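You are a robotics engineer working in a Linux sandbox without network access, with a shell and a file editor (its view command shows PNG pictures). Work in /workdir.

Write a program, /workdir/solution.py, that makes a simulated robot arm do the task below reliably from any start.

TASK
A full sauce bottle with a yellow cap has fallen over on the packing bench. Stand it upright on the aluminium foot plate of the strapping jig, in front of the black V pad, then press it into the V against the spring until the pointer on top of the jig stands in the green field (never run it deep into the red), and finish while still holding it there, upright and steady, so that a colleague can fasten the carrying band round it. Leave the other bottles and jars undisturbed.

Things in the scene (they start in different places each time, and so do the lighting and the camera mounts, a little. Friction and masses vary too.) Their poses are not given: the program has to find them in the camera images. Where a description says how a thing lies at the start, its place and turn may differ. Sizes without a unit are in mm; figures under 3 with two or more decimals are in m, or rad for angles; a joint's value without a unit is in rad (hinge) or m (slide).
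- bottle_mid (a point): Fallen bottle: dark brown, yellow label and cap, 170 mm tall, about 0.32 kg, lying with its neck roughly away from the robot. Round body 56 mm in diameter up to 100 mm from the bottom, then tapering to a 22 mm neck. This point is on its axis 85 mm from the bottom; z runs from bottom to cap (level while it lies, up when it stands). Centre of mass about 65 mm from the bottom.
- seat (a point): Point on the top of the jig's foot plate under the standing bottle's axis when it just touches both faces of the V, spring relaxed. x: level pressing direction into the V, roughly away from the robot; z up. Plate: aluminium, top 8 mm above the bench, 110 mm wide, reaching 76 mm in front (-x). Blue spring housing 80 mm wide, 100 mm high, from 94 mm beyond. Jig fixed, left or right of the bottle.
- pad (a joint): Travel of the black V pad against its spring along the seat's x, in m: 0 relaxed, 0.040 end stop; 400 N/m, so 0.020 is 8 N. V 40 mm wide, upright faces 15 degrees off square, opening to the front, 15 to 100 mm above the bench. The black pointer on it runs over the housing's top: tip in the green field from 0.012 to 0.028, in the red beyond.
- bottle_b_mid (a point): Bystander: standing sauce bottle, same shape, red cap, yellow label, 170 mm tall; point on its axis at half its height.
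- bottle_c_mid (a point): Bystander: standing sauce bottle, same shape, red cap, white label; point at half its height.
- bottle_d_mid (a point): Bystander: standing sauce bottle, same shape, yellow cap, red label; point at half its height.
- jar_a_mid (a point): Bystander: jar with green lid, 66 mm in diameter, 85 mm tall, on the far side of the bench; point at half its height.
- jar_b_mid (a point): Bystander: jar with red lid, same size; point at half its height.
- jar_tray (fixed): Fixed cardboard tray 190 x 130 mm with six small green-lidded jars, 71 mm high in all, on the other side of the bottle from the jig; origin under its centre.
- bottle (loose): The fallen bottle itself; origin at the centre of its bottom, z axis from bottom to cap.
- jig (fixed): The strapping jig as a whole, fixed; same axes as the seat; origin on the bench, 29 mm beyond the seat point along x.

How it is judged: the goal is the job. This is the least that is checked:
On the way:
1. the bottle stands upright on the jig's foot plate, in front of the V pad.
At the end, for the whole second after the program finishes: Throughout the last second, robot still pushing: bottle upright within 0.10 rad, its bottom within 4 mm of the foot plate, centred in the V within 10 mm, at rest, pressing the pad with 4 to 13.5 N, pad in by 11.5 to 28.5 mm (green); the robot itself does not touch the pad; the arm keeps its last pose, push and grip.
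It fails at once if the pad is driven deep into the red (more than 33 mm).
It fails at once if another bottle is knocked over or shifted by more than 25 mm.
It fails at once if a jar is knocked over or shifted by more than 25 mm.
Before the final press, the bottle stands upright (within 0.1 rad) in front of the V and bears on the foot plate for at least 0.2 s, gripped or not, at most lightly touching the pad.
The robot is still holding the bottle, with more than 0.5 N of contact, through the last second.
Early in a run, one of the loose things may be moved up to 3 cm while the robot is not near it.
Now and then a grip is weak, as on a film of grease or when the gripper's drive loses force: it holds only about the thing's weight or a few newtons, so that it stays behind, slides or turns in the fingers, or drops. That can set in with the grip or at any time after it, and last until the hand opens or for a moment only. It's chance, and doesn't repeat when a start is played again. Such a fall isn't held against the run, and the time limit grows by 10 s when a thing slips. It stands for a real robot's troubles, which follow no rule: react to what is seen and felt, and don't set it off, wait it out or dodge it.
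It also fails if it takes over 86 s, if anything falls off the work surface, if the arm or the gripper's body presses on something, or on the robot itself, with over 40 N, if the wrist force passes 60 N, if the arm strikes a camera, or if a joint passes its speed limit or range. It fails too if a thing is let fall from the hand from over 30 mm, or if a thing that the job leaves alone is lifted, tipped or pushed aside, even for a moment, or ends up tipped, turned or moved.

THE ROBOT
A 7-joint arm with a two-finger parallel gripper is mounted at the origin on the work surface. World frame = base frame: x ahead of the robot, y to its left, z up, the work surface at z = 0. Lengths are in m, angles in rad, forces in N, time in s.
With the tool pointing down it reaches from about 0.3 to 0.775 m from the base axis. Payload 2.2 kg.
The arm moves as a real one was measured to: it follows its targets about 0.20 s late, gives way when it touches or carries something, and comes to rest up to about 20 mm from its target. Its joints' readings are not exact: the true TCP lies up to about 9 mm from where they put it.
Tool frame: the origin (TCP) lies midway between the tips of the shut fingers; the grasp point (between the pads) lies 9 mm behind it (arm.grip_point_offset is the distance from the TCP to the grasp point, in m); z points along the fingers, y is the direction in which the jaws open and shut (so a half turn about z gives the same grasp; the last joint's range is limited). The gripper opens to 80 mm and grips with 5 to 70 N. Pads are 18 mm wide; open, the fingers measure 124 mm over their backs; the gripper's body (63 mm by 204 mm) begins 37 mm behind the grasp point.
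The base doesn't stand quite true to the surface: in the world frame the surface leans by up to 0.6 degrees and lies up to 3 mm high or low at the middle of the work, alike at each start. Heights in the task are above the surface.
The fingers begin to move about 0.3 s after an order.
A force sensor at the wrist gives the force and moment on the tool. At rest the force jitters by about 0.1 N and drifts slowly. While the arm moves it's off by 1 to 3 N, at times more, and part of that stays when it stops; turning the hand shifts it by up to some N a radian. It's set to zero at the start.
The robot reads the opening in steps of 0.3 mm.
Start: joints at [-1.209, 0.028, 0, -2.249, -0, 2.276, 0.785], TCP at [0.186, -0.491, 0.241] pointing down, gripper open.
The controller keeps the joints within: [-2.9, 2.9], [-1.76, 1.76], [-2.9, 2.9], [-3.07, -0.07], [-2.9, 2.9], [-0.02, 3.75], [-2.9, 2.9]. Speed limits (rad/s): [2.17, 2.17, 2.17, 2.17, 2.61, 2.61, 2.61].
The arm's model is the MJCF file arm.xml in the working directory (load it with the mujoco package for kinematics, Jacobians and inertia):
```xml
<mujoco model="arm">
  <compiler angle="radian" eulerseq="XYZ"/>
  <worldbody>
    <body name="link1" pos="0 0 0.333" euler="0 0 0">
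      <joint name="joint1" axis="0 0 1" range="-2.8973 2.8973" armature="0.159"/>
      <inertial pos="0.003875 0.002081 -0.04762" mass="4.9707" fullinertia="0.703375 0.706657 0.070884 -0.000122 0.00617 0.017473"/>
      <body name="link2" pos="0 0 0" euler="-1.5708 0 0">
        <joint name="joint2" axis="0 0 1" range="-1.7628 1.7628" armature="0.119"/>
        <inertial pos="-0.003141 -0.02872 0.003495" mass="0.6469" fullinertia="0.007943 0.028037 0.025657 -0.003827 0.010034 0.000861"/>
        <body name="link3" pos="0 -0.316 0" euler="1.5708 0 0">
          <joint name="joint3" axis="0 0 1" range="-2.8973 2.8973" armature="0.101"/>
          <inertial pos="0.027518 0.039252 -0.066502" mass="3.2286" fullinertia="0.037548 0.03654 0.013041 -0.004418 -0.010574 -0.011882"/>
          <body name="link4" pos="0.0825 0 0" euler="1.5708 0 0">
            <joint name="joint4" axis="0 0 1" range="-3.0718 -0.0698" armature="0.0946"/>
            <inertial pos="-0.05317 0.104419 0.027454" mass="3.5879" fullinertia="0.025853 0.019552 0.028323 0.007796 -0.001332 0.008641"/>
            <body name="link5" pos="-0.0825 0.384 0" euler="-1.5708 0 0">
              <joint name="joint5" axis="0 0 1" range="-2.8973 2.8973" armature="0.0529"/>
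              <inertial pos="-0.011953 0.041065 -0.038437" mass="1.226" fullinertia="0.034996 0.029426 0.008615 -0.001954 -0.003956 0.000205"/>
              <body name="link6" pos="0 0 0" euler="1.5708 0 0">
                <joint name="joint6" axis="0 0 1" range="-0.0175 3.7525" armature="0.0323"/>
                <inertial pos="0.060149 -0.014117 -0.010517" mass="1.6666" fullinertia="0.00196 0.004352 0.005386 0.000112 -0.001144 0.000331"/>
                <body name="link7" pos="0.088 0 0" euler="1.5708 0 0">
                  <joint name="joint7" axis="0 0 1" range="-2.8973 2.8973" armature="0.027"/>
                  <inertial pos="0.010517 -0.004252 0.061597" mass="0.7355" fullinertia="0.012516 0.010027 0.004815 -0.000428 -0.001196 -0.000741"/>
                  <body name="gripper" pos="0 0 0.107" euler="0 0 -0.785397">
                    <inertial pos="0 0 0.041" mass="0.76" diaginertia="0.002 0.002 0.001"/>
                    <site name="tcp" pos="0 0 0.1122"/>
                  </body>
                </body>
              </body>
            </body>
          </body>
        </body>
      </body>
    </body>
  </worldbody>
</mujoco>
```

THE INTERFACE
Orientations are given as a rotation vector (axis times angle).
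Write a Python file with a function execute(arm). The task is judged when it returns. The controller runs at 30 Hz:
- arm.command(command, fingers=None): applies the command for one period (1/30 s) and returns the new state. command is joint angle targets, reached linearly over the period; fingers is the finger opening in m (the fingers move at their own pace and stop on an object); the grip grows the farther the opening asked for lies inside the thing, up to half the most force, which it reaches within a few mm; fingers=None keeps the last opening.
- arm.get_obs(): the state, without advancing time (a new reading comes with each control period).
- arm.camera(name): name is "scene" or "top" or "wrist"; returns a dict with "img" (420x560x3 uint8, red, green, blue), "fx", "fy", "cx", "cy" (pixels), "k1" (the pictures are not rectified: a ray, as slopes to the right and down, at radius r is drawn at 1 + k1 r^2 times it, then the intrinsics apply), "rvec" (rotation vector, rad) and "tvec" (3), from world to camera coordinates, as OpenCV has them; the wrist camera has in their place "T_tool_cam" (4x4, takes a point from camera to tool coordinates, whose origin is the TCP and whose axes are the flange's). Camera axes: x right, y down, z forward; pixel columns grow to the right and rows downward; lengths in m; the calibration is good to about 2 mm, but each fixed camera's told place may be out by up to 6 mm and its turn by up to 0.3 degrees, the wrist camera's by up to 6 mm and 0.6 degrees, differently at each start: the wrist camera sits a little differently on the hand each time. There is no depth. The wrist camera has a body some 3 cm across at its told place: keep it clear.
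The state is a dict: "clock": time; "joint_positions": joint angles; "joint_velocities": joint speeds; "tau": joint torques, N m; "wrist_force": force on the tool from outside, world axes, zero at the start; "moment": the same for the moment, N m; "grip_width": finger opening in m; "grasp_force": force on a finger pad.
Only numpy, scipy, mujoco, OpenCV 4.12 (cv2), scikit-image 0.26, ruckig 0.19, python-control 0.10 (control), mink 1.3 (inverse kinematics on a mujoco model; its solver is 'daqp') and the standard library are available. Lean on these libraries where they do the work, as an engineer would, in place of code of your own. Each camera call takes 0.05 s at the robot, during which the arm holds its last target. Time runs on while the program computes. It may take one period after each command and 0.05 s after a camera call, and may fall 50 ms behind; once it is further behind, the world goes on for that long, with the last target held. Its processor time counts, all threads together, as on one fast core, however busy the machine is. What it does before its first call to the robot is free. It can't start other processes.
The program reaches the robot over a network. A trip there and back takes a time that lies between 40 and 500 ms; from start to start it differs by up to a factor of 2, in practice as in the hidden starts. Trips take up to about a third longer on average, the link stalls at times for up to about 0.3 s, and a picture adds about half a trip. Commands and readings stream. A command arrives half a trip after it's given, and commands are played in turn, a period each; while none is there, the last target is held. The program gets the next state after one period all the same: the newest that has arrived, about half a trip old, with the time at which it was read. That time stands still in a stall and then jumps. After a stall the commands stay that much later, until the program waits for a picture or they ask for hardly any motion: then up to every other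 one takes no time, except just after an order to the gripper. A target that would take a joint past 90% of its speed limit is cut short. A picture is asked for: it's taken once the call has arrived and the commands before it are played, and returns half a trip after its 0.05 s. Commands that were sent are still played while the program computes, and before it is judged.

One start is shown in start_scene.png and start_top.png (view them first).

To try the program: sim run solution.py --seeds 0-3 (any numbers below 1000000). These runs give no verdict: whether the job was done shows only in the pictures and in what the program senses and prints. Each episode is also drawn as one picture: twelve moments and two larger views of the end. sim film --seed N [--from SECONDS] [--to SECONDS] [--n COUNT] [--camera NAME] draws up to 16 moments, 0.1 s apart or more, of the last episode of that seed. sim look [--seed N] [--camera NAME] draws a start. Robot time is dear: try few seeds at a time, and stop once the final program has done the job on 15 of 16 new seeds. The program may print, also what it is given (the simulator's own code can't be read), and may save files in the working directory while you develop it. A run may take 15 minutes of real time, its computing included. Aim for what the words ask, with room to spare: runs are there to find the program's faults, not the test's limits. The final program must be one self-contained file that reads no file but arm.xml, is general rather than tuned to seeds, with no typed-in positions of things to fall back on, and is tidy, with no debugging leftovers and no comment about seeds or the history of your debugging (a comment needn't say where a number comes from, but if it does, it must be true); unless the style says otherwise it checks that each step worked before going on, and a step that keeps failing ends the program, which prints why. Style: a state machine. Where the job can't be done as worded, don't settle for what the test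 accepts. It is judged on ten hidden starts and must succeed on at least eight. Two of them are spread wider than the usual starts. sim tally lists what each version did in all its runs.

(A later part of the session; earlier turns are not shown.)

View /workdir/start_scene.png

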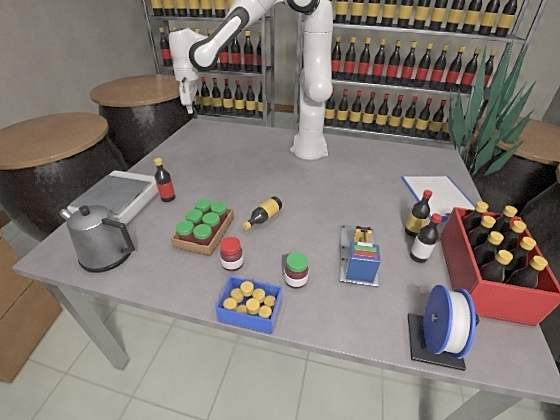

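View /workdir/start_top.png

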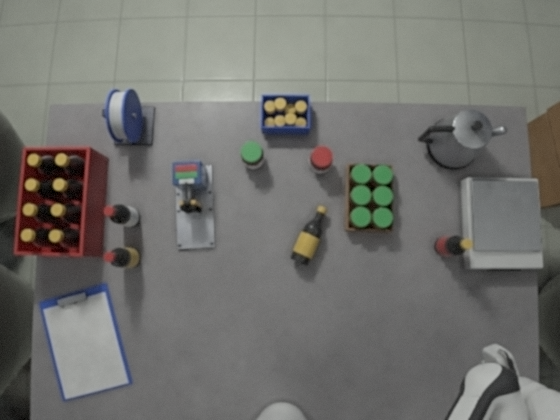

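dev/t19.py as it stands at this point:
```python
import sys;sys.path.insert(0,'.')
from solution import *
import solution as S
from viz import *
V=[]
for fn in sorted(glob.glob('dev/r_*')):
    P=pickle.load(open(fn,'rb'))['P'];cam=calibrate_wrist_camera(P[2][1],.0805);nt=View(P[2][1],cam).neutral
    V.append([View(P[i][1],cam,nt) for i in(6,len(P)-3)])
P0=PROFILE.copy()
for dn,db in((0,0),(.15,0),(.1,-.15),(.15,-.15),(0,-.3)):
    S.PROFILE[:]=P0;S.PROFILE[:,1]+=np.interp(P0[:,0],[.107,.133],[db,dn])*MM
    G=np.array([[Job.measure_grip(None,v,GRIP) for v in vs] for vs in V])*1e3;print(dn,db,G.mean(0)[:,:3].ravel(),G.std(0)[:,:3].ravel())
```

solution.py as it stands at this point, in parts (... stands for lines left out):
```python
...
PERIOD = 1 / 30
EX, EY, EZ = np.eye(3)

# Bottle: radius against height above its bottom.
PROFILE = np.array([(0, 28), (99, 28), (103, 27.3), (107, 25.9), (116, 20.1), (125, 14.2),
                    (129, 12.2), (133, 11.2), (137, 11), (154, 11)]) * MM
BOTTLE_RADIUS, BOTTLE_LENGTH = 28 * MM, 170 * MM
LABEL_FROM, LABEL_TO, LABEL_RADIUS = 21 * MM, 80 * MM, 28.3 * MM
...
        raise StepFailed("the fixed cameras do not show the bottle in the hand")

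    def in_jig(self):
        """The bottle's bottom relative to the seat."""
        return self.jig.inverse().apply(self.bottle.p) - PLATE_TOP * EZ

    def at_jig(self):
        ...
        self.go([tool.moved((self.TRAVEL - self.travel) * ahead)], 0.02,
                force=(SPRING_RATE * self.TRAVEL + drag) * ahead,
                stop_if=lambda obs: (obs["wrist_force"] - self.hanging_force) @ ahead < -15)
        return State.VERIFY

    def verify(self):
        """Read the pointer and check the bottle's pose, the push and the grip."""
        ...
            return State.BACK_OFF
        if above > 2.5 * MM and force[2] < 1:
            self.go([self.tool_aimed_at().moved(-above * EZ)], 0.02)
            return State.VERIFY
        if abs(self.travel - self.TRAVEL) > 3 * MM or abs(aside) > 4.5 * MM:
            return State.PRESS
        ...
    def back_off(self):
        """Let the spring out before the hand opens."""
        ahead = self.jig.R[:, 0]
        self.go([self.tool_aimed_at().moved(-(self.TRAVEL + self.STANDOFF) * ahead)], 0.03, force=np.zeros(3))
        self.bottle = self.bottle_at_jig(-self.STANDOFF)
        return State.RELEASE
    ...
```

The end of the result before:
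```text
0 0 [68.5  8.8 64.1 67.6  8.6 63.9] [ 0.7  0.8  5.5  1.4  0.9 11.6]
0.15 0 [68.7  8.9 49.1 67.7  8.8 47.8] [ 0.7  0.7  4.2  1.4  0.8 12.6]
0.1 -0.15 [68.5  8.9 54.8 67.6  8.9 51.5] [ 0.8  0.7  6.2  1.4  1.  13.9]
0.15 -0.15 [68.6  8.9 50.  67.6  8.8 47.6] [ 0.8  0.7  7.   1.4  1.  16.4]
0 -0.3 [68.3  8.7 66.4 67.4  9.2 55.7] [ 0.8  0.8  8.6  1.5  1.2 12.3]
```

```bash
cd /workdir; cat > dev/ed.py <<'E'
s=open('solution.py').read()
def R(a,b):
    global s
    assert s.count(a)==1,(s.count(a),a);s=s.replace(a,b)
R("(116, 20.1), (125, 14.2),\n                    (129, 12.2), (133, 11.2), (137, 11), (154, 11)]","(116, 20.2), (125, 14.37),\n                    (129, 12.41), (133, 11.45), (137, 11.25), (154, 11.25)]")
R("# Bottle: radius against height above its bottom.","# Bottle: heights above its bottom, and radii as its outline shows in pictures.")
R('''        """The bottle's bottom relative to the seat."""
        return self.jig.inverse().apply(self.bottle.p) - PLATE_TOP * EZ''','''        """How far the bottle's body is beyond and beside the seat, and its bottom above the plate."""
        ahead, aside, _ = self.jig.inverse().apply(self.bottle.apply(GRIP.height * EZ))
        return np.array([ahead, aside, self.bottle.p[2] - PLATE_TOP])''')
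R("""< -15)
        return State.VERIFY""","""< -15)
        self.travel = self.TRAVEL
        return State.VERIFY""")
R("moved(-(self.TRAVEL + self.STANDOFF) * ahead)","moved(-(self.travel + self.STANDOFF) * ahead)")
open('solution.py','w').write(s)
E
python dev/ed.py; python dev/t19.py | head -1; sed -n '/^class State/,$p' solution.py
```

```bash
cd /workdir; sed -n '1,/^# -* planning/p' solution.py; awk 'length>120{print FILENAME": "FNR}' solution.py
```

```text
0 0 [68.8  9.1 38.1 67.8  8.9 37.5] [ 0.8  0.6  4.2  1.4  0.8 14. ]
class State(Enum):
    SURVEY = auto()
    APPROACH = auto()
    INSPECT = auto()
    GRASP = auto()
    LIFT = auto()
    TURN = auto()
    ALIGN = auto()
    SET_DOWN = auto()
    CHECK_STANDING = auto()
    PRESS = auto()
    VERIFY = auto()
    BACK_OFF = auto()
    PUT_DOWN = auto()
    RELEASE = auto()
    LOCATE = auto()
    PARK = auto()
    DONE = auto()


class Job:
    """The state machine: each state is the method of its name and returns the next state.

    All poses are kept in the frame in which the top camera sees the bench.  self.offset takes
    the joint readings' frame to it and is measured anew wherever the hand works.
    """

    RETRY_FROM = {State.APPROACH: State.LOCATE, State.INSPECT: State.LOCATE, State.GRASP: State.RELEASE,
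                  State.LIFT: State.PUT_DOWN, State.SET_DOWN: State.TURN, State.PRESS: State.BACK_OFF,
                  State.ALIGN: State.PUT_DOWN, State.CHECK_STANDING: State.PUT_DOWN,
                  State.VERIFY: State.BACK_OFF, State.LOCATE: State.PARK}
    MOST_FAILURES, MOST_VISITS = 3, 7
    STANDOFF = 15 * MM
    TRAVEL = 20 * MM

    def __init__(self, arm):
        self.kinematics = Kinematics()
        self.driver = Driver(arm, self.kinematics)
        self.park_q = self.driver.q.copy()
        self.offset = np.zeros(3)
        self.grip = GRIP
        self.deepest_grip = GRIP.depth
        self.swing = 0.0

    def run(self):
        state = State.SURVEY
        visits, failures = Counter(), Counter()
        while state is not State.DONE:
            visits[state] += 1
            if visits[state] > self.MOST_VISITS:
                self.say(f"giving up: {state.name} keeps having to be repeated")
                return
            self.say(state.name)
            try:
                state = getattr(self, state.name.lower())()
            except StepFailed as why:
                failures[state] += 1
                if failures[state] >= self.MOST_FAILURES:
                    self.say(f"giving up: {state.name} keeps failing: {why}")
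                    return
                self.say(f"{state.name} failed: {why}")
                state = self.RETRY_FROM.get(state, state)
        self.say("done: the bottle is held in the V with the pointer in the green field")

    def say(self, text):
        print(f"{self.driver.obs['clock']:5.1f} s  {text}")

    # ---- seeing

    def top_view(self):
        return View(self.driver.picture("top"))

    def scene_view(self):
        view = View(self.driver.picture("scene"))
        view.pose = view.pose.moved(-self.scene_error)
        return view

    def wrist_view(self):
        """The wrist picture, with the camera's pose in the tool frame."""
        return View(self.driver.picture("wrist"), self.wrist_camera, self.wrist_neutral)

    def follow_bystanders(self, top):
        for place in find_standing_bottles(top):
            for known in self.bystanders:
                if np.linalg.norm(place - known) < 40 * MM:
                    known[:] = place

    def measure_grip(self, wrist, expected):
        """How the bottle sits in the hand if that is close to what is expected, or None."""
        for shifts in ([(0, 0)], itertools.product((-16, -8, 0, 8, 16), (-4, 2, 8))):
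            fit = best_fit(fit_outline([wrist], held_outline, lambda x: [Grip(*x).pose],
                                       np.add(expected, [up * MM, deeper * MM, 0, 0, 0]),
                                       [8 * MM, 4 * MM, 0.06, 2 * MM, 0.03], 5 * MM) for up, deeper in shifts)
            if fit.quality > 0.65:
                return Grip(*fit.x)
        return None

    def search_grip(self, wrist, top, scene):
        """How the bottle sits in the hand after a large slip, from all three cameras, or None."""
        tool = self.driver.tool

        def poses(x):
            in_hand = Grip(*x[:5]).pose
            return [in_hand] + [tool.then(in_hand).moved(x[5:])] * 2

        if self.holds_body():
            heights, leans = np.array([20, 45, 70, 100]) * MM, (0,)
        else:
            heights, leans = (self.height_by_width(),), (-0.35, 0, 0.35)
        starts = itertools.product(heights, GRIP.tilt + np.array([-0.6, -0.3, 0, 0.3, 0.6]), leans)
        fit = best_fit(fit_outline([wrist, top, scene], bottle_outline, poses,
                                   [height, GRIP.depth, tilt, 0, lean, *self.offset],
                                   [12 * MM, 5 * MM, 0.2, 4 * MM, 0.15] + [8 * MM] * 3, 20 * MM)
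                       for height, tilt, lean in starts)
        if fit.quality < 0.5:
            return None
        return self.measure_grip(wrist, Grip(*fit.x[:5])) or Grip(*fit.x[:5])

    def height_by_width(self):
        """Where on the shoulder or neck the pads must be, going by the opening."""
        if self.driver.width < 2 * CAP_RADIUS + 2 * MM:
            return NECK_GRIP.height
        return np.interp(self.driver.width / 2, PROFILE[-2:0:-1, 1], PROFILE[-2:0:-1, 0]) + 9 * MM

    def measure_held_bottle(self):
        """Update the grip, the bottle's pose and the offset; returns the top and scene views."""
        wrist, top, scene = self.wrist_view(), self.top_view(), self.scene_view()
        grip = self.measure_grip(wrist, self.grip) or self.search_grip(wrist, top, scene)
        if grip is None:
            raise StepFailed("the bottle is not to be made out in the hand")
        tool = self.driver.tool

        def bottle(x):
            return turned(tool, tool.R.T @ [*x[3:], 0]).then(grip.pose).moved(x[:3])

        for shifts in ([np.zeros(3)], 12 * MM * np.vstack([np.eye(3), -np.eye(3)])):
            fit = best_fit(fit_outline([top, scene], bottle_outline, lambda x: [bottle(x)] * 2,
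                                       [*(self.offset + shift), 0, 0], [0.02] * 3 + [0.015] * 2, 20 * MM)
                           for shift in shifts)
            if fit.quality > 0.45:
                self.grip, self.bottle, self.offset = grip, bottle(fit.x), fit.x[:3]
                return top, scene
        raise StepFailed("the fixed cameras do not show the bottle in the hand")

    def in_jig(self):
        """How far the bottle's body is beyond and beside the seat, and its bottom above the plate."""
        ahead, aside, _ = self.jig.inverse().apply(self.bottle.apply(GRIP.height * EZ))
        return np.array([ahead, aside, self.bottle.p[2] - PLATE_TOP])

    def at_jig(self):
        ahead, aside, _ = self.in_jig()
        return is_upright(self.bottle, 0.15) and -50 * MM < ahead < 8 * MM and abs(aside) < 15 * MM

    def has_bottle(self):
        return 18 * MM < self.driver.width < 60 * MM

    def holds_body(self):
        return abs(self.driver.width - 2 * BOTTLE_RADIUS) < 3 * MM

    def grip_is_firm(self):
        return self.holds_body() and self.driver.obs["grasp_force"] > 12

    def slip_watch(self):
        """A test of whether the fingers have closed in since now."""
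        width = self.driver.width
        return lambda obs: obs["grip_width"] < width - 2.5 * MM

    # ---- planning

    def obstacles(self, pad=True, bottle=False):
        cylinders = [(0, 0, 0.11, 0.45)]  # the robot's own base
        cylinders += [(*jar, JAR_RADIUS, JAR_HEIGHT) for jar in self.jars]
        for place in self.bystanders:
            cylinders += bottle_cylinders(place)
        boxes = [jig_box(self.jig, 94, 160, 40, 110)]
        if pad:
            boxes += pad_boxes(self.jig) + [jig_box(self.jig, 49, 94, 8, 110), jig_box(self.jig, -76, 165, 55, 8)]
        if self.tray is not None:
            boxes += [(self.tray, 95 * MM, 65 * MM, 45 * MM), (self.tray, 88 * MM, 58 * MM, TRAY_HEIGHT)]
        if bottle and is_upright(self.bottle, 0.5):
            cylinders += bottle_cylinders(self.bottle.p)
        elif bottle:
            cylinders += [(*self.bottle.apply(h * MM * EZ)[:2], 30 * MM, 58 * MM) for h in (20, 60, 100, 150)]
        return Obstacles(cylinders, boxes)

    def hand_shape(self, grip=None):
        """The hand in the tool frame: open, or shut on the bottle with the given grip."""
        parts = [PALM, spheres([self.wrist_camera.p], 20 * MM)]
        if grip is None:
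            return np.vstack(parts + [finger_shape(OPENING)])
        return np.vstack(parts + [finger_shape(2 * BOTTLE_RADIUS), placed(grip.pose, BOTTLE_SHAPE)])

    def forearm(self, q):
        return self.kinematics.forearm(q) + np.append(self.offset, 0)

    def for_arm(self, tool):
        return tool.moved(-self.offset)

    def tool_aimed_at(self):
        return self.kinematics.tool(self.driver.q).moved(self.offset)

    def go(self, tools, speed, force=None, stop_if=None):
        return self.driver.move_straight([self.for_arm(tool) for tool in tools], speed, force, stop_if)

    def best_reachable(self, options, what):
        """The best of (merit, tool poses, result) whose poses the arm can take without swinging its elbow far."""
        obstacles, best_merit, best = self.obstacles(), -5 * MM, None
        for merit, tools, result in sorted(options, key=lambda option: -option[0]):
            if merit <= best_merit:
                break
            q = self.kinematics.solve_afresh(self.for_arm(tools[0]), self.driver.q)
            if q is None or q[1] > 1.35:
                continue
            postures = [q] + [self.kinematics.solve(self.for_arm(tool), q) for tool in tools[1:]]
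            if any(posture is None for posture in postures):
                continue
            merit = min(merit, *(obstacles.clearance(self.forearm(posture)) for posture in postures))
            merit -= 8 * MM * max(abs(q[2]) - 0.3, 0)
            if merit > best_merit:
                best_merit, best = merit, (result, q)
        if best is None:
            raise StepFailed(f"there is no room or reach {what}")
        return best

    def bottle_at_jig(self, ahead, aside=0.0, above=0.0, swing=None):
        swing = self.swing if swing is None else swing
        return self.jig.then(level_pose(ahead, aside, swing, PLATE_TOP + above))

    def plan_press(self, grip):
        """Choose how far the hand swings round the bottle, to clear both the pad and the bystanders."""
        others, pad = self.obstacles(pad=False), Obstacles(boxes=pad_boxes(self.jig))
        hand, fingers = self.hand_shape(), finger_shape(2 * BOTTLE_RADIUS)
        options = []
        for swing in np.radians(np.arange(-30, 31, 3)):
            pressed, seated, before = (grip.tool(self.bottle_at_jig(ahead, swing=swing))
                                       for ahead in (self.TRAVEL, 0, -self.STANDOFF))
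            deepest = seated.moved(max(self.deepest_grip - grip.depth, 0) * seated.axis)
            room = min(min(others.clearance(placed(tool, hand)) for tool in (pressed, seated, before)),
                       2 * pad.clearance(placed(deepest, fingers)), 18 * MM)
            options.append((room - 5 * MM * (abs(swing) + abs(swing - self.swing)), [pressed, before], swing))
        self.swing, q = self.best_reachable(options, "to hold the bottle in the V")
        return q

    def plan_grasp(self):
        """Choose the side from which the hand comes and where it grips; returns the joints for it."""
        self.look_distance = 70 * MM if is_upright(self.bottle, 0.5) else 130 * MM
        if self.at_jig():
            self.grip = GRIP
            q = self.plan_press(GRIP)
            self.grasp_pose = GRIP.tool(level_pose(*self.bottle.p[:2], yaw_of(self.jig.R[:, 0]) + self.swing,
                                                   self.bottle.p[2]))
            return q
        if is_upright(self.bottle, 0.5):
            base = turned(self.bottle, (yaw_of(self.bottle.p) - yaw_of(self.bottle.R[:, 0])) * EZ)
            turns = np.radians(np.arange(-105, 106, 15))
        else:
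            base, turns = self.bottle, np.radians(np.arange(-21, 22, 3))
        obstacles, hand, options = self.obstacles(), self.hand_shape(), []
        for turn, shift in itertools.product(turns, np.array([0, -14, 12]) * MM):
            grip = GRIP._replace(height=GRIP.height + shift)
            tool = grip.tool(turned(base, turn * EZ))
            room = min(min(obstacles.clearance(placed(backed_off(tool, d), hand)) for d in (0, 30 * MM, 60 * MM)),
                       1.5 * lowest(placed(tool, hand)), 20 * MM)
            options.append((room - 3 * MM * abs(turn) - 0.25 * abs(shift),
                            [tool, backed_off(tool, self.look_distance)], (grip, tool)))
        (self.grip, self.grasp_pose), q = self.best_reachable(options, "to grip the bottle")
        return q

    def plan_transit(self, goal, shape, obstacles):
        """A joint path that is bowed up, inwards or sideways no more than it needs to be.

        The last joint leads while the wrist turns over, which keeps the bottle's neck up.
        """
        start = self.driver.q
        share = np.linspace(0, 1, 25)[:, None]
        progress = np.tile(share, 7)
        if abs(goal[4]) - abs(start[4]) > 1:
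            progress[:, 6:] = 1 - (1 - share) ** 2
            progress[:, 4:5] = share ** 1.5
        bow = np.sin(np.pi * share) * (1.5 - 0.5 * np.sin(np.pi * share) ** 2)
        bow *= min(np.abs(goal - start).max(), 1) ** 2
        straight = start + (goal - start) * progress
        nudges = np.array([self.kinematics.wrist_nudges(q) for q in straight])
        low, high = self.kinematics.model.jnt_range.T
        best_cost, best_room, best_path = np.inf, -1, None
        for up, out, aside in itertools.product((0, 0.04, 0.08, 0.14, 0.22), (0, -0.07), (0, -0.07, 0.07)):
            cost = 1.5 * up + 0.3 * abs(out) + abs(aside)
            if cost > best_cost:
                continue
            path = straight + bow * (nudges @ [out, aside, up])
            if ((path < low + 0.03) | (path > high - 0.03)).any():
                continue
            room = []
            for q in path:
                body = placed(self.kinematics.tool(q).moved(self.offset), shape)
                body = np.vstack([body, self.forearm(q)])
                room.append(min(obstacles.clearance(body), lowest(body)))
            cost += (np.maximum(1 - np.array(room) / ((30 + 25 * bow[:, 0]) * MM), 0) ** 2).sum()
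            if cost < best_cost:
                best_cost, best_path = cost, path
                best_room = min(room) - min(room[0] - 3 * MM, room[-1] - 3 * MM, 15 * MM)
        if best_room < 0:
            raise StepFailed("there is no clear path")
        return best_path

    def plan_carry(self, grip):
        """The path to a place near the seat that leaves room for the errors not yet measured."""
        seed = self.plan_press(grip)
        shape, obstacles, options = self.hand_shape(grip), self.obstacles(), []
        low = grip.tool(self.bottle_at_jig(-self.STANDOFF, above=10 * MM))
        for back, aside, above in itertools.product((40, 60, 85), (0, -20, 20, -45, 45), (38, 70, 115)):
            tool = grip.tool(self.bottle_at_jig(-back * MM, aside * MM, above * MM))
            way_down = [obstacles.clearance(placed(tool.moved(share * (low.p - tool.p)), shape))
                        for share in (0, 0.3, 0.6, 0.85)]
            room = min(way_down[0], 32 * MM) + 2 * min(*way_down, 12 * MM)
            options.append((room - 0.1 * MM * (back + abs(aside) + above), tool))
        for _, tool in sorted(options, key=lambda option: -option[0])[:5]:
            with contextlib.suppress(StepFailed):
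                return self.plan_transit(self.reach_for(tool, seed), shape, obstacles)
        raise StepFailed("there is no clear path to the jig")

    def reach_for(self, tool, seed):
        q = self.kinematics.solve(self.for_arm(tool), seed)
        if q is None:
            raise StepFailed("the pose is out of reach")
        return q

    # ---- states on the way

    def survey(self):
        """Find everything on the bench and calibrate the wrist and scene cameras."""
        top, scene, shot = self.top_view(), View(self.driver.picture("scene")), self.driver.picture("wrist")
        self.wrist_camera = calibrate_wrist_camera(shot, self.driver.width)
        self.wrist_neutral = View(shot, self.wrist_camera).neutral
        self.jig = find_jig(top)
        self.scene_error = scene_camera_error(scene, self.jig)
        scene.pose = scene.pose.moved(-self.scene_error)
        self.bottle = find_lying_bottle(top)
        if self.bottle is None:
            raise StepFailed("the fallen bottle is not to be seen")
        self.jars, self.tray = find_jars_and_tray(top)
        self.bystanders = find_standing_bottles(top)
        self.earlier_scene = scene
        return State.APPROACH

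    def approach(self):
        """Bring the open hand to where its camera sees the whole bottle."""
        q = self.plan_grasp()
        q = self.reach_for(backed_off(self.grasp_pose, self.look_distance), q)
        self.driver.fingers = OPENING
        self.driver.move_joints(self.plan_transit(q, self.hand_shape(), self.obstacles(bottle=True)))
        self.driver.trim_to(4 * MM)
        return State.INSPECT

    def inspect(self):
        """Catch up with whatever has been moved, and measure the bottle from the hand."""
        if self.earlier_scene is not None:
            scene = self.scene_view()
            for jar in self.jars:
                jar += shift_between(self.earlier_scene, scene, np.append(jar, 60 * MM), 35 * MM)[:2]
            self.bottle = self.bottle.moved(
                shift_between(self.earlier_scene, scene, self.bottle.apply(70 * MM * EZ), 50 * MM))
            self.follow_bystanders(self.top_view())
            self.earlier_scene = None
        wrist = self.wrist_view()
        wrist.pose = self.driver.tool.moved(self.offset).then(wrist.pose)
        seen = refine_bottle(wrist, self.bottle)
        error = label_middle(self.bottle) - label_middle(seen)
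        if np.linalg.norm(error[:2]) > 22 * MM:
            error[:2] = 0
        self.offset, self.bottle = self.offset + error, seen.moved(error)
        self.plan_grasp()
        tool = self.tool_aimed_at()
        aside = np.linalg.norm(np.cross(self.grasp_pose.p - tool.p, self.grasp_pose.axis))
        return State.APPROACH if aside > 45 * MM or angle_between(tool, self.grasp_pose) > 0.35 else State.GRASP

    def grasp(self):
        self.go([backed_off(self.grasp_pose, 50 * MM), self.grasp_pose], 0.09)
        self.driver.trim_to(2 * MM)
        self.hanging_force = self.driver.felt_force() - BOTTLE_WEIGHT * EZ
        self.driver.set_fingers(0.0)
        if not self.grip_is_firm():
            raise StepFailed(f"the grip is {self.driver.width / MM:.0f} mm wide "
                             f"at {self.driver.obs['grasp_force']:.0f} N")
        return State.CHECK_STANDING if self.at_jig() else State.LIFT

    def lift(self):
        """Raise the bottle clear of its surroundings and check that it has come along."""
        self.driver.force = BOTTLE_WEIGHT * EZ
        tool = self.tool_aimed_at()
        raised = tool.moved(30 * MM * EZ) if is_upright(self.bottle, 0.5) else backed_off(tool, 70 * MM)
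        self.go([raised], 0.1, stop_if=self.slip_watch())
        if not self.has_bottle():
            self.say("the bottle has stayed behind")
            return State.RELEASE
        grip = self.measure_grip(self.wrist_view(), self.grip)
        self.grip = grip or self.grip
        if grip is None or not grip.fit_for_pressing() or not self.grip_is_firm():
            raise StepFailed("the bottle is slipping")
        self.follow_bystanders(self.top_view())
        return State.TURN

    def turn(self):
        """Turn the bottle upright on the way to a place just above the foot plate."""
        if not self.holds_body():
            self.grip = NECK_GRIP
        sag = 30 * MM - lowest(placed(self.tool_aimed_at(), self.hand_shape(self.grip)))
        self.driver.force = BOTTLE_WEIGHT * EZ
        if sag > 0:
            self.go([self.tool_aimed_at().moved((sag + 10 * MM) * EZ)], 0.1)
        slipped = self.slip_watch()
        if self.has_bottle():
            self.driver.move_joints(self.plan_carry(self.grip), stop_if=slipped)
        if not self.has_bottle():
            return self.lost("the bottle has dropped")
        if slipped(self.driver.obs):
            self.say("the bottle has slid in the fingers")
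            return State.TURN
        self.driver.trim_to(4 * MM)
        return State.ALIGN

    def align(self):
        """Measure the hanging bottle against the jig."""
        if not self.has_bottle():
            return self.lost("the bottle has dropped")
        top, _ = self.measure_held_bottle()
        self.follow_bystanders(top)
        if self.in_jig()[2] < 3 * MM and is_upright(self.bottle, 0.1):
            return State.CHECK_STANDING
        if lowest(placed(self.bottle, BOTTLE_SHAPE)) < PLATE_TOP + 10 * MM:
            return State.TURN
        if not (-0.5 < self.grip.tilt < 0.8 and abs(self.grip.lean) < 0.5):
            raise StepFailed("the bottle has turned too far in the fingers to be stood up")
        self.hanging_force = self.driver.felt_force()
        self.plan_press(self.grip)
        return State.SET_DOWN

    def support(self):
        """The force with which the bottle bears on what is under it."""
        return (self.driver.felt_force() - self.hanging_force)[2]

    def lower_until_supported(self, step, most):
        for _ in range(most):
            if self.support() > 1.8 or not self.has_bottle():
                return
            self.go([self.tool_aimed_at().moved(-step * EZ)], 0.03)
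        raise StepFailed("the bottle finds no support")

    def set_down(self):
        """Stand the bottle on the plate, a little short of the V."""
        above = self.grip.tool(self.bottle_at_jig(-self.STANDOFF, above=10 * MM))
        if self.go([above], 0.06, stop_if=self.slip_watch()):
            self.driver.trim_to(2.5 * MM)
            self.go([above.moved(-10 * MM * EZ)], 0.025, force=np.zeros(3))
            self.lower_until_supported(3 * MM, 6)
        return State.CHECK_STANDING

    def check_standing(self):
        """Make sure that the bottle stands on the plate and that the grip will do for pressing."""
        if not self.has_bottle():
            return self.lost("the bottle has slipped out")
        self.measure_held_bottle()
        if self.in_jig()[2] > 6 * MM or not is_upright(self.bottle, 0.2):
            return State.TURN
        if not (self.at_jig() and is_upright(self.bottle, 0.07) and self.grip.fit_for_pressing()
                and self.grip_is_firm()):
            self.say("the bottle needs a fresh grip")
            return State.RELEASE
        self.lower_until_supported(2 * MM, 4)
        self.travel = self.in_jig()[0]
        return State.PRESS

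    def press(self):
        """Slide the bottle along the plate into the V and on against the spring."""
        ahead, aside = self.jig.R[:, 0], self.jig.R[:, 1]
        tool = self.tool_aimed_at().moved(-(self.in_jig()[1]) * aside)
        drag = 0.3 * BOTTLE_WEIGHT
        if self.travel < -2 * MM:
            self.go([tool.moved(-self.travel * ahead)], 0.03, force=drag * ahead)
        self.go([tool.moved((self.TRAVEL - self.travel) * ahead)], 0.02,
                force=(SPRING_RATE * self.TRAVEL + drag) * ahead,
                stop_if=lambda obs: (obs["wrist_force"] - self.hanging_force) @ ahead < -15)
        self.travel = self.TRAVEL
        return State.VERIFY

    def verify(self):
        """Read the pointer and check the bottle's pose, the push and the grip."""
        if not self.has_bottle():
            self.say("the bottle has slipped out")
            return State.BACK_OFF
        top, scene = self.measure_held_bottle()
        ahead, aside, above = self.in_jig()
        readings = [r for r in (read_pointer(top, self.jig), read_pointer(scene, self.jig)) if r is not None]
        force = self.driver.felt_force() - self.hanging_force
        push = -force @ self.jig.R[:, 0]
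        self.travel = np.median(readings + [ahead, push / SPRING_RATE])
        self.say(f"pad in by {self.travel / MM:.1f} mm (pointer {np.round(np.array(readings) / MM, 1)}, "
                 f"bottle {ahead / MM:.1f}), push {push:.1f} N, support {force[2]:.1f} N, "
                 f"{aside / MM:.1f} mm off centre, {above / MM:.1f} mm up, "
                 f"tilt {np.arccos(self.bottle.axis[2]):.3f} rad")
        if not (self.grip.fit_for_pressing() and self.grip_is_firm() and is_upright(self.bottle, 0.07)):
            self.say("the bottle has moved in the fingers")
            return State.BACK_OFF
        fingers = placed(self.grip.tool(self.bottle), finger_shape(2 * BOTTLE_RADIUS))
        if Obstacles(boxes=pad_boxes(self.jig.moved(ahead * self.jig.R[:, 0]))).clearance(fingers) < 2 * MM:
            self.say("a finger is too close to the pad")
            self.deepest_grip = self.grip.depth
            return State.BACK_OFF
        if above > 2.5 * MM and force[2] < 1:
            self.go([self.tool_aimed_at().moved(-above * EZ)], 0.02)
            return State.VERIFY
        if abs(self.travel - self.TRAVEL) > 3 * MM or abs(aside) > 4.5 * MM:
            return State.PRESS
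        if not 4.5 < push < 14:
            raise StepFailed("the push does not agree with the pad's travel")
        return State.DONE

    # ---- states that recover from a slip

    def lost(self, why):
        self.say(why)
        self.bottle = None
        return State.RELEASE

    def back_off(self):
        """Let the spring out before the hand opens."""
        ahead = self.jig.R[:, 0]
        self.go([self.tool_aimed_at().moved(-(self.travel + self.STANDOFF) * ahead)], 0.03, force=np.zeros(3))
        self.bottle = self.bottle_at_jig(-self.STANDOFF)
        return State.RELEASE

    def put_down(self):
        """Lower a badly held bottle on to the nearest free part of the bench."""
        tool, shape, obstacles = self.tool_aimed_at(), self.hand_shape(self.grip), self.obstacles()
        if is_upright(tool.then(GRIP.pose), 0.8):
            drop = lowest(placed(tool, shape))
            shifts = sorted(itertools.product(np.arange(-0.12, 0.01, 0.03), np.arange(-0.21, 0.22, 0.03)),
                            key=np.linalg.norm)
            spots = (tool.moved([*shift, 0]) for shift in shifts)
            tool = next((spot for spot in spots
                         if obstacles.clearance(placed(spot.moved((25 * MM - drop) * EZ), shape)) > 30 * MM
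                         and self.kinematics.solve(self.for_arm(spot), self.driver.q) is not None), tool)
            self.go([tool], 0.1)
            low = tool.moved((6 * MM - drop) * EZ)
        else:
            low = backed_off(self.grasp_pose, 3 * MM)
        self.hanging_force = self.driver.felt_force()
        self.go([low], 0.04, stop_if=lambda obs: (obs["wrist_force"] - self.hanging_force)[2] > 2.5)
        self.lower_until_supported(5 * MM, 8)
        self.bottle = None
        return State.RELEASE

    def release(self):
        """Open the hand and draw it away from the bottle."""
        self.driver.force, self.driver.trim = np.zeros(3), np.zeros(7)
        self.driver.set_fingers(OPENING)
        if self.driver.width < OPENING - 5 * MM:
            raise StepFailed("the fingers do not open")
        tool = self.tool_aimed_at()
        for distance in (65 * MM, 45 * MM):
            if self.kinematics.solve(self.for_arm(backed_off(tool, distance)), self.driver.q) is not None:
                self.go([backed_off(tool, distance)], 0.1)
                break
        if self.bottle is None:
            return State.LOCATE
        if is_upright(self.bottle, 0.5):
            self.bottle = standing_pose(*(self.bottle.p + BOTTLE_LENGTH * EZ))
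        return State.APPROACH

    def locate(self):
        """Find the bottle anew from above, lying or standing, once it has come to rest."""
        previous = None
        for _ in range(8):
            top = self.top_view()
            self.bottle = find_lying_bottle(top) or find_stood_bottle(top, self.scene_view(), self.bystanders)
            if self.bottle is None:
                raise StepFailed("the bottle is not to be seen")
            if previous is not None and np.linalg.norm(label_middle(self.bottle) - label_middle(previous)) < 3 * MM:
                return State.APPROACH
            previous = self.bottle
        raise StepFailed("the bottle keeps rolling")

    def park(self):
        """Take the arm out of the top camera's sight, high over wherever the bottle may be."""
        self.go([self.tool_aimed_at().moved(max(0.24 - self.tool_aimed_at().p[2], 0) * EZ)], 0.2)
        self.driver.move_joints(self.plan_transit(self.park_q, self.hand_shape(), self.obstacles()))
        return State.LOCATE


def execute(arm):
    Job(arm).run()
```

```text
"""Stand the fallen sauce bottle on the strapping jig and press it into the V.

The bottle is gripped from above at its centre of mass and turned upright in the
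same grip, so that the hand ends up level behind it and pushes low on its body.
Job, at the end of the file, is the state machine; the rest is vision, planning
and motion.  Lengths are in m, angles in rad, forces in N.
"""
import contextlib
import itertools
from collections import Counter, namedtuple
from enum import Enum, auto

import cv2
import mink
import mujoco
import numpy as np
import ruckig
from scipy import ndimage
from scipy.interpolate import CubicSpline
from scipy.optimize import least_squares
from scipy.spatial.transform import Rotation
from skimage.feature import peak_local_max

cv2.setNumThreads(1)

MM = 1e-3
PERIOD = 1 / 30
EX, EY, EZ = np.eye(3)

# Bottle: heights above its bottom, and radii as its outline shows in pictures.
PROFILE = np.array([(0, 28), (99, 28), (103, 27.3), (107, 25.9), (116, 20.2), (125, 14.37),
                    (129, 12.41), (133, 11.45), (137, 11.25), (154, 11.25)]) * MM
BOTTLE_RADIUS, BOTTLE_LENGTH = 28 * MM, 170 * MM
LABEL_FROM, LABEL_TO, LABEL_RADIUS = 21 * MM, 80 * MM, 28.3 * MM
CAP_FROM, CAP_RADIUS = 154 * MM, 13 * MM
BOTTLE_WEIGHT = 3.1
JAR_RADIUS, JAR_HEIGHT, TRAY_HEIGHT = 34 * MM, 85 * MM, 71 * MM

# Jig: x from the seat along the pressing direction, z above the bench.
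PLATE_TOP, DIAL_TOP, POINTER_TOP = 8 * MM, 102.5 * MM, 108 * MM
POINTER_TIP = 99 * MM
SPRING_RATE = 400.0


class StepFailed(Exception):
    """A step's check did not pass."""


def unit(v):
    return v / np.linalg.norm(v, axis=-1, keepdims=True)


def heading(angle):
    return np.array([np.cos(angle), np.sin(angle), 0.0 * angle]).T


def yaw_of(v):
    return np.arctan2(v[1], v[0])


class Pose(namedtuple("Pose", "R p")):
    """Rigid transform."""

    def apply(self, points):
        return np.asarray(points) @ self.R.T + self.p

    def then(self, local):
        return Pose(self.R @ local.R, self.apply(local.p))

    def inverse(self):
        return Pose(self.R.T, -self.R.T @ self.p)

    def moved(self, shift):
        return Pose(self.R, self.p + shift)

    @property
    def axis(self):
        return self.R[:, 2]


def turned(pose, rotvec):
    """A pose turned about its own axes."""
    return Pose(pose.R @ Rotation.from_rotvec(rotvec).as_matrix(), pose.p)


def backed_off(pose, distance):
    return pose.moved(-distance * pose.axis)


def angle_between(a, b):
    return Rotation.from_matrix(a.R.T @ b.R).magnitude()


def level_pose(x, y, yaw, z=0.0):
    return Pose(np.column_stack([heading(yaw), heading(yaw + np.pi / 2), EZ]), np.array([x, y, z]))


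def lying_pose(x, y, z, yaw, pitch=0.0):
    """Pose of a lying bottle, given the middle of its label; its x axis points down."""
    axis = heading(yaw) * np.cos(pitch) + EZ * np.sin(pitch)
    side = heading(yaw + np.pi / 2)
    return Pose(np.column_stack([np.cross(side, axis), side, axis]),
                np.array([x, y, z]) - axis * (LABEL_FROM + LABEL_TO) / 2)


def standing_pose(x, y, z, lean_x=0.0, lean_y=0.0):
    """Pose of a bottle that stands, perhaps askew, given the top of its cap."""
    return backed_off(turned(level_pose(x, y, 0.0, z), [lean_x, lean_y, 0]), BOTTLE_LENGTH)


def label_middle(bottle):
    return bottle.apply(EZ * (LABEL_FROM + LABEL_TO) / 2)


def is_upright(bottle, within):
    return bottle.axis[2] > np.cos(within)


# ---------------------------------------------------------------- vision

YELLOW, RED, GREEN, BLUE, DARK, BRIGHT = range(6)


class View:
    """One picture, with its camera's pose and the colour maps that the fits use."""

    def __init__(self, shot, pose=None, neutral=None):
        if pose is None:
            pose = Pose(Rotation.from_rotvec(np.array(shot["rvec"])).as_matrix(),
                        np.array(shot["tvec"])).inverse()
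        self.pose = pose
        self.focal = np.array([shot["fx"], shot["fy"]])
        self.centre = np.array([shot["cx"], shot["cy"]])
        self.k1 = shot["k1"]
        image = cv2.GaussianBlur(shot["img"].astype(np.float32), (0, 0), 0.7)
        grey = np.median(image[::4, ::4], axis=(0, 1))
        self.image = image / (grey if neutral is None else neutral * grey.mean())
        self.neutral = grey / grey.mean()
        r, g, b = cv2.split(self.image)
        self.value = np.maximum(np.maximum(r, g), b)
        chroma = [np.minimum(r, g) - b - 0.5 * np.abs(r - g), r - np.maximum(g, b) - np.maximum(g - b, 0),
                  g - np.maximum(r, b), b - (r + g) / 2]
        self.maps = [np.maximum(c, 0) for c in chroma] + [-self.value, self.value]

    def project(self, points):
        local = (points - self.pose.p) @ self.pose.R
        slopes = local[..., :2] / np.maximum(local[..., 2:], 1e-3)
        radius2 = np.minimum((slopes ** 2).sum(-1, keepdims=True), 2.5)
        return slopes * (1 + self.k1 * radius2) * self.focal + self.centre

    def at_height(self, pixel, z):
        """The point at height z that is seen at a pixel."""
        drawn = (np.asarray(pixel) - self.centre) / self.focal
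        slopes = cv2.undistortPoints(drawn.reshape(1, 1, 2), np.eye(3), np.array([self.k1, 0, 0, 0]))
        ray = self.pose.R @ np.append(slopes, 1)
        return self.pose.p + ray * (z - self.pose.p[2]) / ray[2]

    def pixel_size(self, point):
        return (point - self.pose.p) @ self.pose.axis / self.focal[0]

    def inside(self, pixels, border=2):
        size = np.array(self.value.shape[::-1])
        return ((pixels > border) & (pixels < size - 1 - border)).all(-1)

    @staticmethod
    def sample(picture, pixels):
        return cv2.remap(picture, np.atleast_2d(pixels).reshape(-1, pixels.shape[-2], 2).astype(np.float32),
                         None, cv2.INTER_LINEAR, borderMode=cv2.BORDER_REPLICATE).reshape(pixels.shape[:-1])

    def mask(self, colour):
        if colour == DARK:
            return (self.value < 0.62) & (self.maps[RED] < 0.14)
        return self.maps[colour] > {YELLOW: 0.12, RED: 0.18, GREEN: 0.09}[colour] * (self.value + 0.15)

    def blobs(self, colour, z, smallest, largest):
        """Centres, at height z, of the patches of a colour whose area lies in a range."""
        _, _, stats, centres = cv2.connectedComponentsWithStats(self.mask(colour).astype(np.uint8))
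        found = []
        for pixels, centre in zip(stats[1:, cv2.CC_STAT_AREA], centres[1:]):
            point = self.at_height(centre, z)
            size = self.pixel_size(point)
            if size > 0 and smallest < pixels * size ** 2 < largest:
                found.append(point)
        return found


# An outline is a table with a row per edge point: place, tangent, outward direction, colour inside.

def edge_rows(place, tangent, outward, colour):
    rows = np.empty((len(place), 10))
    rows[:, 0:3], rows[:, 3:6], rows[:, 6:9], rows[:, 9] = place, tangent, outward, colour
    return rows


def bottle_outline(eye, cap=YELLOW, label=YELLOW,
                   glass=(8, 14, 85, 89, 93, 97, 108, 112, 116, 120, 124, 127, 136, 140, 144, 148)):
    """Edges of a bottle as seen from the point eye, in the bottle's frame; glass lists heights in mm."""
    reach, bearing = np.hypot(eye[0], eye[1]), yaw_of(eye)
    angles = bearing + np.radians(np.arange(-170, 180, 20))
    around, tangents = heading(angles), heading(angles + np.pi / 2)

    def flanks(heights, radii, slopes, colour):
        cosines = (radii - slopes * (heights - eye[2])) / reach
        seen = np.abs(cosines) < 0.9
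        heights, radii, slopes = (np.tile(v[seen], 2)[:, None] for v in (heights, radii, slopes))
        out = heading(bearing + np.outer([-1, 1], np.arccos(cosines[seen])).ravel())
        return edge_rows(out * radii + EZ * heights, EZ + out * slopes, out - EZ * slopes, colour)

    def band(low, high, radius, count, colour):
        return flanks(np.linspace(low + 3 * MM, high - 3 * MM, count), np.full(count, radius),
                      np.zeros(count), colour)

    def border(height, radius, up, colour):
        """The part of a band's border that faces the eye."""
        seen = np.cos(angles - bearing) > 0.25 + radius / reach
        return edge_rows(around * radius + EZ * height, tangents, EZ * up, colour)[seen]

    def skyline(height, radius, flare, colour):
        """The part of a ring where just one of the side below it and the face above it is seen."""
        points = around * radius + EZ * height
        seen = ((around * (eye - points)).sum(1) > 0) != (((EZ + flare * around) * (eye - points)).sum(1) > 0)
        return edge_rows(points, tangents, around + EZ, colour)[seen]

    heights = np.array(glass) * MM
    radii = np.interp(heights, *PROFILE.T)
    edges = [flanks(heights, radii, (np.interp(heights + MM, *PROFILE.T) - radii) / MM, DARK),
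             band(LABEL_FROM, LABEL_TO, LABEL_RADIUS, 9, label),
             band(CAP_FROM, BOTTLE_LENGTH, CAP_RADIUS, 4, cap),
             border(LABEL_FROM, LABEL_RADIUS, -1, label),
             border(LABEL_TO, LABEL_RADIUS, 1, label),
             border(CAP_FROM, CAP_RADIUS, -1, cap),
             skyline(BOTTLE_LENGTH, CAP_RADIUS, 0.0, cap)]
    if eye[2] - BOTTLE_LENGTH > 2 * reach:
        edges.append(skyline(PROFILE[1, 0], BOTTLE_RADIUS, 1.7, DARK))
    return np.vstack(edges)


def held_outline(eye):
    """The edges above the fingers, closely spaced, for the wrist camera's view of a held bottle."""
    rows = bottle_outline(eye, glass=np.arange(99, 149, 1.5))
    return rows[rows[:, 2] > 90 * MM]


def jig_outline(eye):
    """Edges of the jig's fixed parts as seen from the point eye, in the jig's frame."""
    edges = []

    def line(start, end, out, colour, count):
        start, end = np.array(start) * MM, np.array(end) * MM
        shares = (np.arange(count)[:, None] + 0.5) / count
        edges.append(edge_rows(start + shares * (end - start), end - start, out, colour))

    z = DIAL_TOP / MM
    for near, far, colour in ((109.5, 126.5, GREEN), (126.5, 147, RED)):
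        line((near, -24, z), (near, 24, z), -EX, colour, 5)
        line((far, -24, z), (far, 24, z), EX, colour, 5)
        for side in (-1, 1):
            line((near + 4, 30 * side, z), (far - 4, 30 * side, z), EY * side, colour, 3)
    for side in (-1, 1):
        line((97, 20.5 * side, z), (104, 20.5 * side, z), EY * side, BRIGHT, 2)
        line((94, 7 * side, z), (94, 17 * side, z), -EX, BRIGHT, 2)
        if side * eye[1] < 40 * MM:
            line((100, 40 * side, 100), (153, 40 * side, 100), EY * side, BLUE, 4)
        line((-60, 55 * side, 8), (20, 55 * side, 8), EY * side, BRIGHT, 5)
        line((38, 22 * side, 101), (46, 22 * side, 101), EY * side, YELLOW, 3)
        angles = np.radians(np.arange(0, 360, 45))
        screw = (np.array([-67, 47 * side, 10]) + 4 * heading(angles)) * MM
        edges.append(edge_rows(screw, heading(angles + np.pi / 2), heading(angles), DARK))
    return np.vstack(edges)


def match_edges(view, pose, outline, reach):
    """Search across each edge of an outline for the colour step that belongs to it."""
    rows = outline(pose.inverse().apply(view.pose.p))
    place, tangent, outward, colour = rows[:, 0:3], rows[:, 3:6], rows[:, 6:9], rows[:, 9].astype(int)
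    pixels = view.project(pose.apply(place))
    along = unit(view.project(pose.apply(place + MM * unit(tangent))) - pixels + 1e-9)
    normals = along[:, ::-1] * [1, -1]
    normals *= np.sign(((view.project(pose.apply(place + MM * outward)) - pixels) * normals).sum(1))[:, None]
    offsets = np.arange(-reach - 1.5, reach + 1.6, 0.5)
    rays = pixels[:, None] + offsets[:, None] * normals[:, None]
    profiles = np.zeros(rays.shape[:2])
    for c in np.unique(colour):
        profiles[colour == c] = view.sample(view.maps[c], rays[colour == c])
    steps, offsets = profiles[:, :-4] - profiles[:, 4:], offsets[2:-2]
    best = 1 + (steps * np.exp(-0.7 * (offsets / reach) ** 2))[:, 1:-1].argmax(1)
    before, peak, after = (steps[np.arange(len(best)), best + i] for i in (-1, 0, 1))
    found = offsets[best] + 0.25 * np.clip((before - after) / np.minimum(before - 2 * peak + after, -1e-6), -1, 1)
    seen = view.inside(pixels)
    strength = np.clip((peak - 0.025) / 0.06, 0, 1)
    return (place[seen], normals[seen], (pixels + found[:, None] * normals)[seen], strength[seen],
            np.abs(found[seen]))


Fit = namedtuple("Fit", "x quality")


def fit_outline(views, outline, poses, start, spread, search):
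    """Find the parameters x that put an outline on its edges in all the views.

    poses(x) gives the thing's pose for each view, spread says how far each parameter may
    be expected to lie from start, and search is how far to look for edges at first.
    The quality is the share of the outline that has found its edge.
    """
    start, spread = np.array(start, float), np.array(spread, float)
    x = start.copy()
    for shrink in (1, 0.7, 0.45, 0.25, 0.12, 0.0, 0.0):
        reaches = [max(2.0, shrink * search / abs(v.pixel_size(label_middle(p)))) for v, p in zip(views, poses(x))]
        reaches = np.minimum(reaches, 50).round()
        matches = [match_edges(v, p, outline, r) for v, p, r in zip(views, poses(x), reaches)]
        strength = np.concatenate([m[3] for m in matches])
        if strength.sum() < 8:
            return Fit(x, 0.0)
        tolerance = np.concatenate([np.full(len(m[3]), max(0.8, 0.3 * r)) for m, r in zip(matches, reaches)])

        def misses(x):
            return np.concatenate([((v.project(p.apply(m[0])) - m[2]) * m[1]).sum(1)
                                   for v, p, m in zip(views, poses(x), matches)])

        miss = misses(x)
        slopes = np.column_stack([(misses(x + 0.01 * s) - miss) / 0.01 for s in np.diag(spread)])
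        step = np.zeros(len(x))
        for _ in range(5):
            weight = strength / (1 + ((miss + slopes @ step) / tolerance) ** 2) / (2 * tolerance) ** 2
            step = -np.linalg.solve(slopes.T * weight @ slopes + np.eye(len(x)),
                                    slopes.T * weight @ miss + (x - start) / spread)
        x = x + step * spread
    return Fit(x, float(np.mean(np.concatenate([m[3] * (m[4] < 1.8) for m in matches]))))


def best_fit(fits):
    return max(fits, key=lambda fit: fit.quality, default=Fit(None, 0.0))


def find_jig(top):
    """The jig's pose, starting from a red field that has a green one just before it."""
    fits = []
    for red in top.blobs(RED, DIAL_TOP, 4e-4, 22e-4):
        for green in top.blobs(GREEN, DIAL_TOP, 3e-4, 18e-4):
            if 12 * MM < np.linalg.norm(red - green) < 27 * MM:
                for yaw in yaw_of(red - green) + np.radians([-8, -4, 0, 4, 8]):
                    seat = red - 137 * MM * heading(yaw)
                    fits.append(fit_outline([top], jig_outline, lambda x: [level_pose(*x)],
                                            [*seat[:2], yaw], [0.02, 0.02, 0.15], 9 * MM))
    fit = best_fit(fits)
    if fit.quality < 0.45:
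        raise StepFailed("the jig is not to be seen")
    return level_pose(*fit.x)


def scene_camera_error(scene, jig):
    """How far the scene camera's view of the jig is shifted against the top camera's."""
    fit = fit_outline([scene], jig_outline, lambda x: [jig.moved([*x, 0])], [0, 0], [0.02, 0.02], 22 * MM)
    if fit.quality < 0.3:
        raise StepFailed("the scene camera does not show the jig")
    return np.array([*fit.x, 0])


def lying_guesses(view):
    """(x, y, yaw) of a lying bottle for each patch that may be its label: the neck is where the dark is."""
    yaws = np.radians(np.arange(0, 360, 5))
    yellow, dark = view.mask(YELLOW).astype(np.float32), view.mask(DARK).astype(np.float32)
    for label in view.blobs(YELLOW, 48 * MM, 15e-4, 55e-4):
        def share(mask, distances, z):
            points = np.append(label[:2], z) + np.multiply.outer(np.array(distances) * MM, heading(yaws))
            return view.sample(mask, view.project(points)).mean(0)

        score = share(dark, [40, 50, 60, 70, 80, 90], 42 * MM) + share(yellow, [108, 112, 116], 36 * MM)
        yield (*label[:2], yaws[ndimage.gaussian_filter1d(score, 1.5, mode="wrap").argmax()])


def find_lying_bottle(top):
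    """The pose of a lying bottle with yellow label and cap, or None."""
    fit = best_fit(fit_outline([top], bottle_outline, lambda x: [lying_pose(*x[:2], BOTTLE_RADIUS, x[2])],
                               guess, [0.02, 0.02, 0.2], 14 * MM) for guess in lying_guesses(top))
    return lying_pose(*fit.x[:2], BOTTLE_RADIUS, fit.x[2]) if fit.quality > 0.75 else None


def find_stood_bottle(top, scene, others):
    """The pose of a standing bottle with yellow label and cap, within reach and not one of the others, or None."""
    caps = [cap for cap in top.blobs(YELLOW, BOTTLE_LENGTH, 2e-4, 12e-4)
            if np.hypot(*cap[:2]) < 0.73 and all(np.linalg.norm(cap[:2] - place) > 40 * MM for place in others)]
    fit = best_fit(fit_outline([top, scene], bottle_outline, lambda x: [standing_pose(*x)] * 2,
                               [*cap, *lean], [0.015] * 3 + [0.15] * 2, 20 * MM)
                   for cap in caps for lean in 0.2 * np.array([(0, 0), (1, 0), (-1, 0), (0, 1), (0, -1)]))
    return standing_pose(*fit.x) if fit.quality > 0.58 else None


def refine_bottle(wrist, expected):
    """The pose of the bottle, lying or standing as expected, from a close picture."""
    if is_upright(expected, 0.5):
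        pose, spread = standing_pose, [0.02] * 3 + [0.03] * 2
        cap, lean = expected.apply(BOTTLE_LENGTH * EZ), (-expected.axis[1], expected.axis[0])
        guesses = [(*(cap + 12 * MM * shift), *lean) for shift in (np.zeros(3), *np.eye(3), *-np.eye(3))]
    else:
        pose, spread = lying_pose, [0.02] * 3 + [0.2, 0.03]
        middle = label_middle(expected)
        guesses = [(x, y, middle[2], yaw, 0) for x, y, yaw in lying_guesses(wrist)]
        guesses.append((*middle, yaw_of(expected.axis), 0))
    fit = best_fit(fit_outline([wrist], bottle_outline, lambda x: [pose(*x)], guess, spread, 15 * MM)
                   for guess in guesses)
    if fit.quality < 0.6:
        raise StepFailed("the wrist camera does not show the bottle")
    return pose(*fit.x)


class Plan:
    """The top picture redrawn as a map of the arm's reach, at a chosen height."""

    CELL = 3 * MM
    GRID = np.stack(np.meshgrid(np.arange(0.2, 0.9, CELL), np.arange(-0.59, 0.59, CELL), indexing="ij"), -1)

    @classmethod
    def of(cls, top, colour, z):
        points = np.dstack([cls.GRID, np.full(cls.GRID.shape[:2], z)])
        return top.sample(top.mask(colour).astype(np.float32), top.project(points))

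    @classmethod
    def ring_mean(cls, plan, inner, outer):
        n = int(outer / cls.CELL)
        radius = np.hypot(*np.mgrid[-n:n + 1, -n:n + 1]) * cls.CELL
        ring = ((radius >= inner) & (radius <= outer)).astype(np.float32)
        return cv2.filter2D(plan, -1, ring / ring.sum())

    @classmethod
    def at(cls, plan, place):
        return ndimage.map_coordinates(plan, (place - cls.GRID[0, 0])[:, None] / cls.CELL, order=1)[0]

    @classmethod
    def peaks(cls, score, threshold, apart):
        cells = peak_local_max(score, min_distance=int(apart / cls.CELL), threshold_abs=threshold)
        return [cls.GRID[i, j].copy() for i, j in cells]


def find_standing_bottles(top):
    """The place of every standing bottle: a cap above a round, dark shoulder."""
    dark = Plan.of(top, DARK, 105 * MM)
    shoulder, around = Plan.ring_mean(dark, 12 * MM, 25 * MM), Plan.ring_mean(dark, 32 * MM, 40 * MM)
    bottles = []
    for colour in (YELLOW, RED):
        cap = Plan.ring_mean(Plan.of(top, colour, 166 * MM), 0, 12 * MM)
        for place in Plan.peaks(cap * (shoulder - 0.5 * around), 0.25, 30 * MM):
            fit = best_fit(fit_outline([top], lambda eye: bottle_outline(eye, colour, label),
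                                       lambda x: [level_pose(*x, 0)], place, [0.01, 0.01], 8 * MM)
                           for label in (YELLOW, RED, BRIGHT))
            if fit.quality > 0.52 and Plan.at(cap, fit.x) > 0.65 and Plan.at(shoulder, fit.x) > 0.45:
                bottles.append(fit.x)
    return bottles


def find_jars_and_tray(top):
    """Places of the loose jars, and the tray's pose (None if it is not seen)."""
    jars, lids = [], []
    for colour in (GREEN, RED):
        plan = Plan.of(top, colour, 78 * MM)
        depth = cv2.distanceTransform((plan > 0.5).astype(np.uint8), cv2.DIST_L2, 5) * Plan.CELL
        if colour == RED:
            depth *= Plan.ring_mean(plan, 48 * MM, 58 * MM) < 0.2
        for place in Plan.peaks(cv2.GaussianBlur(depth, (0, 0), 1), 19 * MM, 36 * MM):
            (lids if colour == GREEN else jars).append(top.project(np.append(place, 78 * MM)))
    places = np.array([top.at_height(lid, TRAY_HEIGHT - 3 * MM)[:2] for lid in lids])
    tray, members = None, ()
    for six in itertools.combinations(range(len(lids)), 6):
        centre = places[list(six)].mean(0)
        _, spans, axes = np.linalg.svd(places[list(six)] - centre)
        if np.allclose(spans, [0.122, 0.074], atol=0.012):
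            tray, members = level_pose(*centre, yaw_of(axes[0])), six
    jars += [lid for i, lid in enumerate(lids) if i not in members]
    return [top.at_height(lid, JAR_HEIGHT - 5 * MM)[:2] for lid in jars], tray


def shift_between(before, now, point, radius):
    """How far the thing at a point has slid between two pictures of one camera; zero if it is hidden."""
    size = before.pixel_size(point)
    half, slack = int(radius / size), int(36 * MM / size)
    pixel = before.project(point)
    patch = cv2.getRectSubPix(before.image, (2 * half + 1,) * 2, tuple(pixel))
    window = cv2.getRectSubPix(now.image, (2 * (half + slack) + 1,) * 2, tuple(pixel))
    _, score, _, corner = cv2.minMaxLoc(cv2.matchTemplate(window, patch, cv2.TM_CCOEFF_NORMED))
    if score < 0.7:
        return np.zeros(3)
    return before.at_height(pixel + np.array(corner) - slack, point[2]) - point


def read_pointer(view, jig):
    """The pad's travel, from where the dark pointer ends on the dial, or None."""
    along = np.arange(92, 142, 0.5) * MM
    lines = jig.apply([[(x, y * MM, POINTER_TOP) for x in along] for y in (-11, -2, 0, 2, 11)])
    value = view.sample(view.value, view.project(lines))
    field = value[[0, 4]].mean(0)
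    shade = (field - value[1:4].min(0)) / np.maximum(field - 0.6, 0.3)
    models = 1 / (1 + np.exp((along - along[4:, None]) / (1.5 * MM)))
    agreement = models @ shade / np.linalg.norm(models, axis=1)
    best = agreement.argmax()
    if agreement[best] / np.linalg.norm(models[best]) < 0.12:
        return None
    return along[4 + best] - POINTER_TIP


def calibrate_wrist_camera(shot, opening):
    """The wrist camera's pose on the tool, corrected by where it sees the two finger pads."""
    told = np.array(shot["T_tool_cam"])
    view = View(shot, Pose(told[:3, :3], told[:3, 3]))
    marks, seen = [], []
    for side in (-1, 1):
        top_edge = np.array([7 * MM, side * (opening / 2 + 5 * MM), 0])
        inner_edge = np.array([4.5 * MM, side * opening / 2, 0])
        u, v = view.project(top_edge).astype(int)
        rows, columns = slice(v - 45, v + 75), slice(max(u - 70, 0), u + 70)
        patch = view.value[rows, columns]
        parts, count = ndimage.label(patch < 0.8 * np.median(patch[:12]))
        if count == 0:
            raise StepFailed("the wrist camera does not show the fingers")
        pad = parts == 1 + np.bincount(parts.ravel())[1:].argmax()
        if side < 0:
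            pad = pad[:, ::-1]
        first = np.flatnonzero(pad.sum(1) > 10)[0]
        inner = pad[first + 6:first + 14].argmax(1).mean()
        top = pad[:, int(inner) + 12:int(inner) + 22].argmax(0).mean()
        inner = inner - 0.5 if side > 0 else pad.shape[1] - inner - 0.5
        marks += [inner_edge, top_edge]
        seen += [columns.start + inner, rows.start + top - 0.5]
    shift = least_squares(lambda s: view.project(np.array(marks) - s)[range(4), [0, 1, 0, 1]] - seen,
                          np.zeros(3), x_scale=MM).x
    if np.linalg.norm(shift) > 13 * MM:
        raise StepFailed("the fingers are not where the wrist camera should see them")
    return view.pose.moved(shift)


# ---------------------------------------------------------------- planning
```

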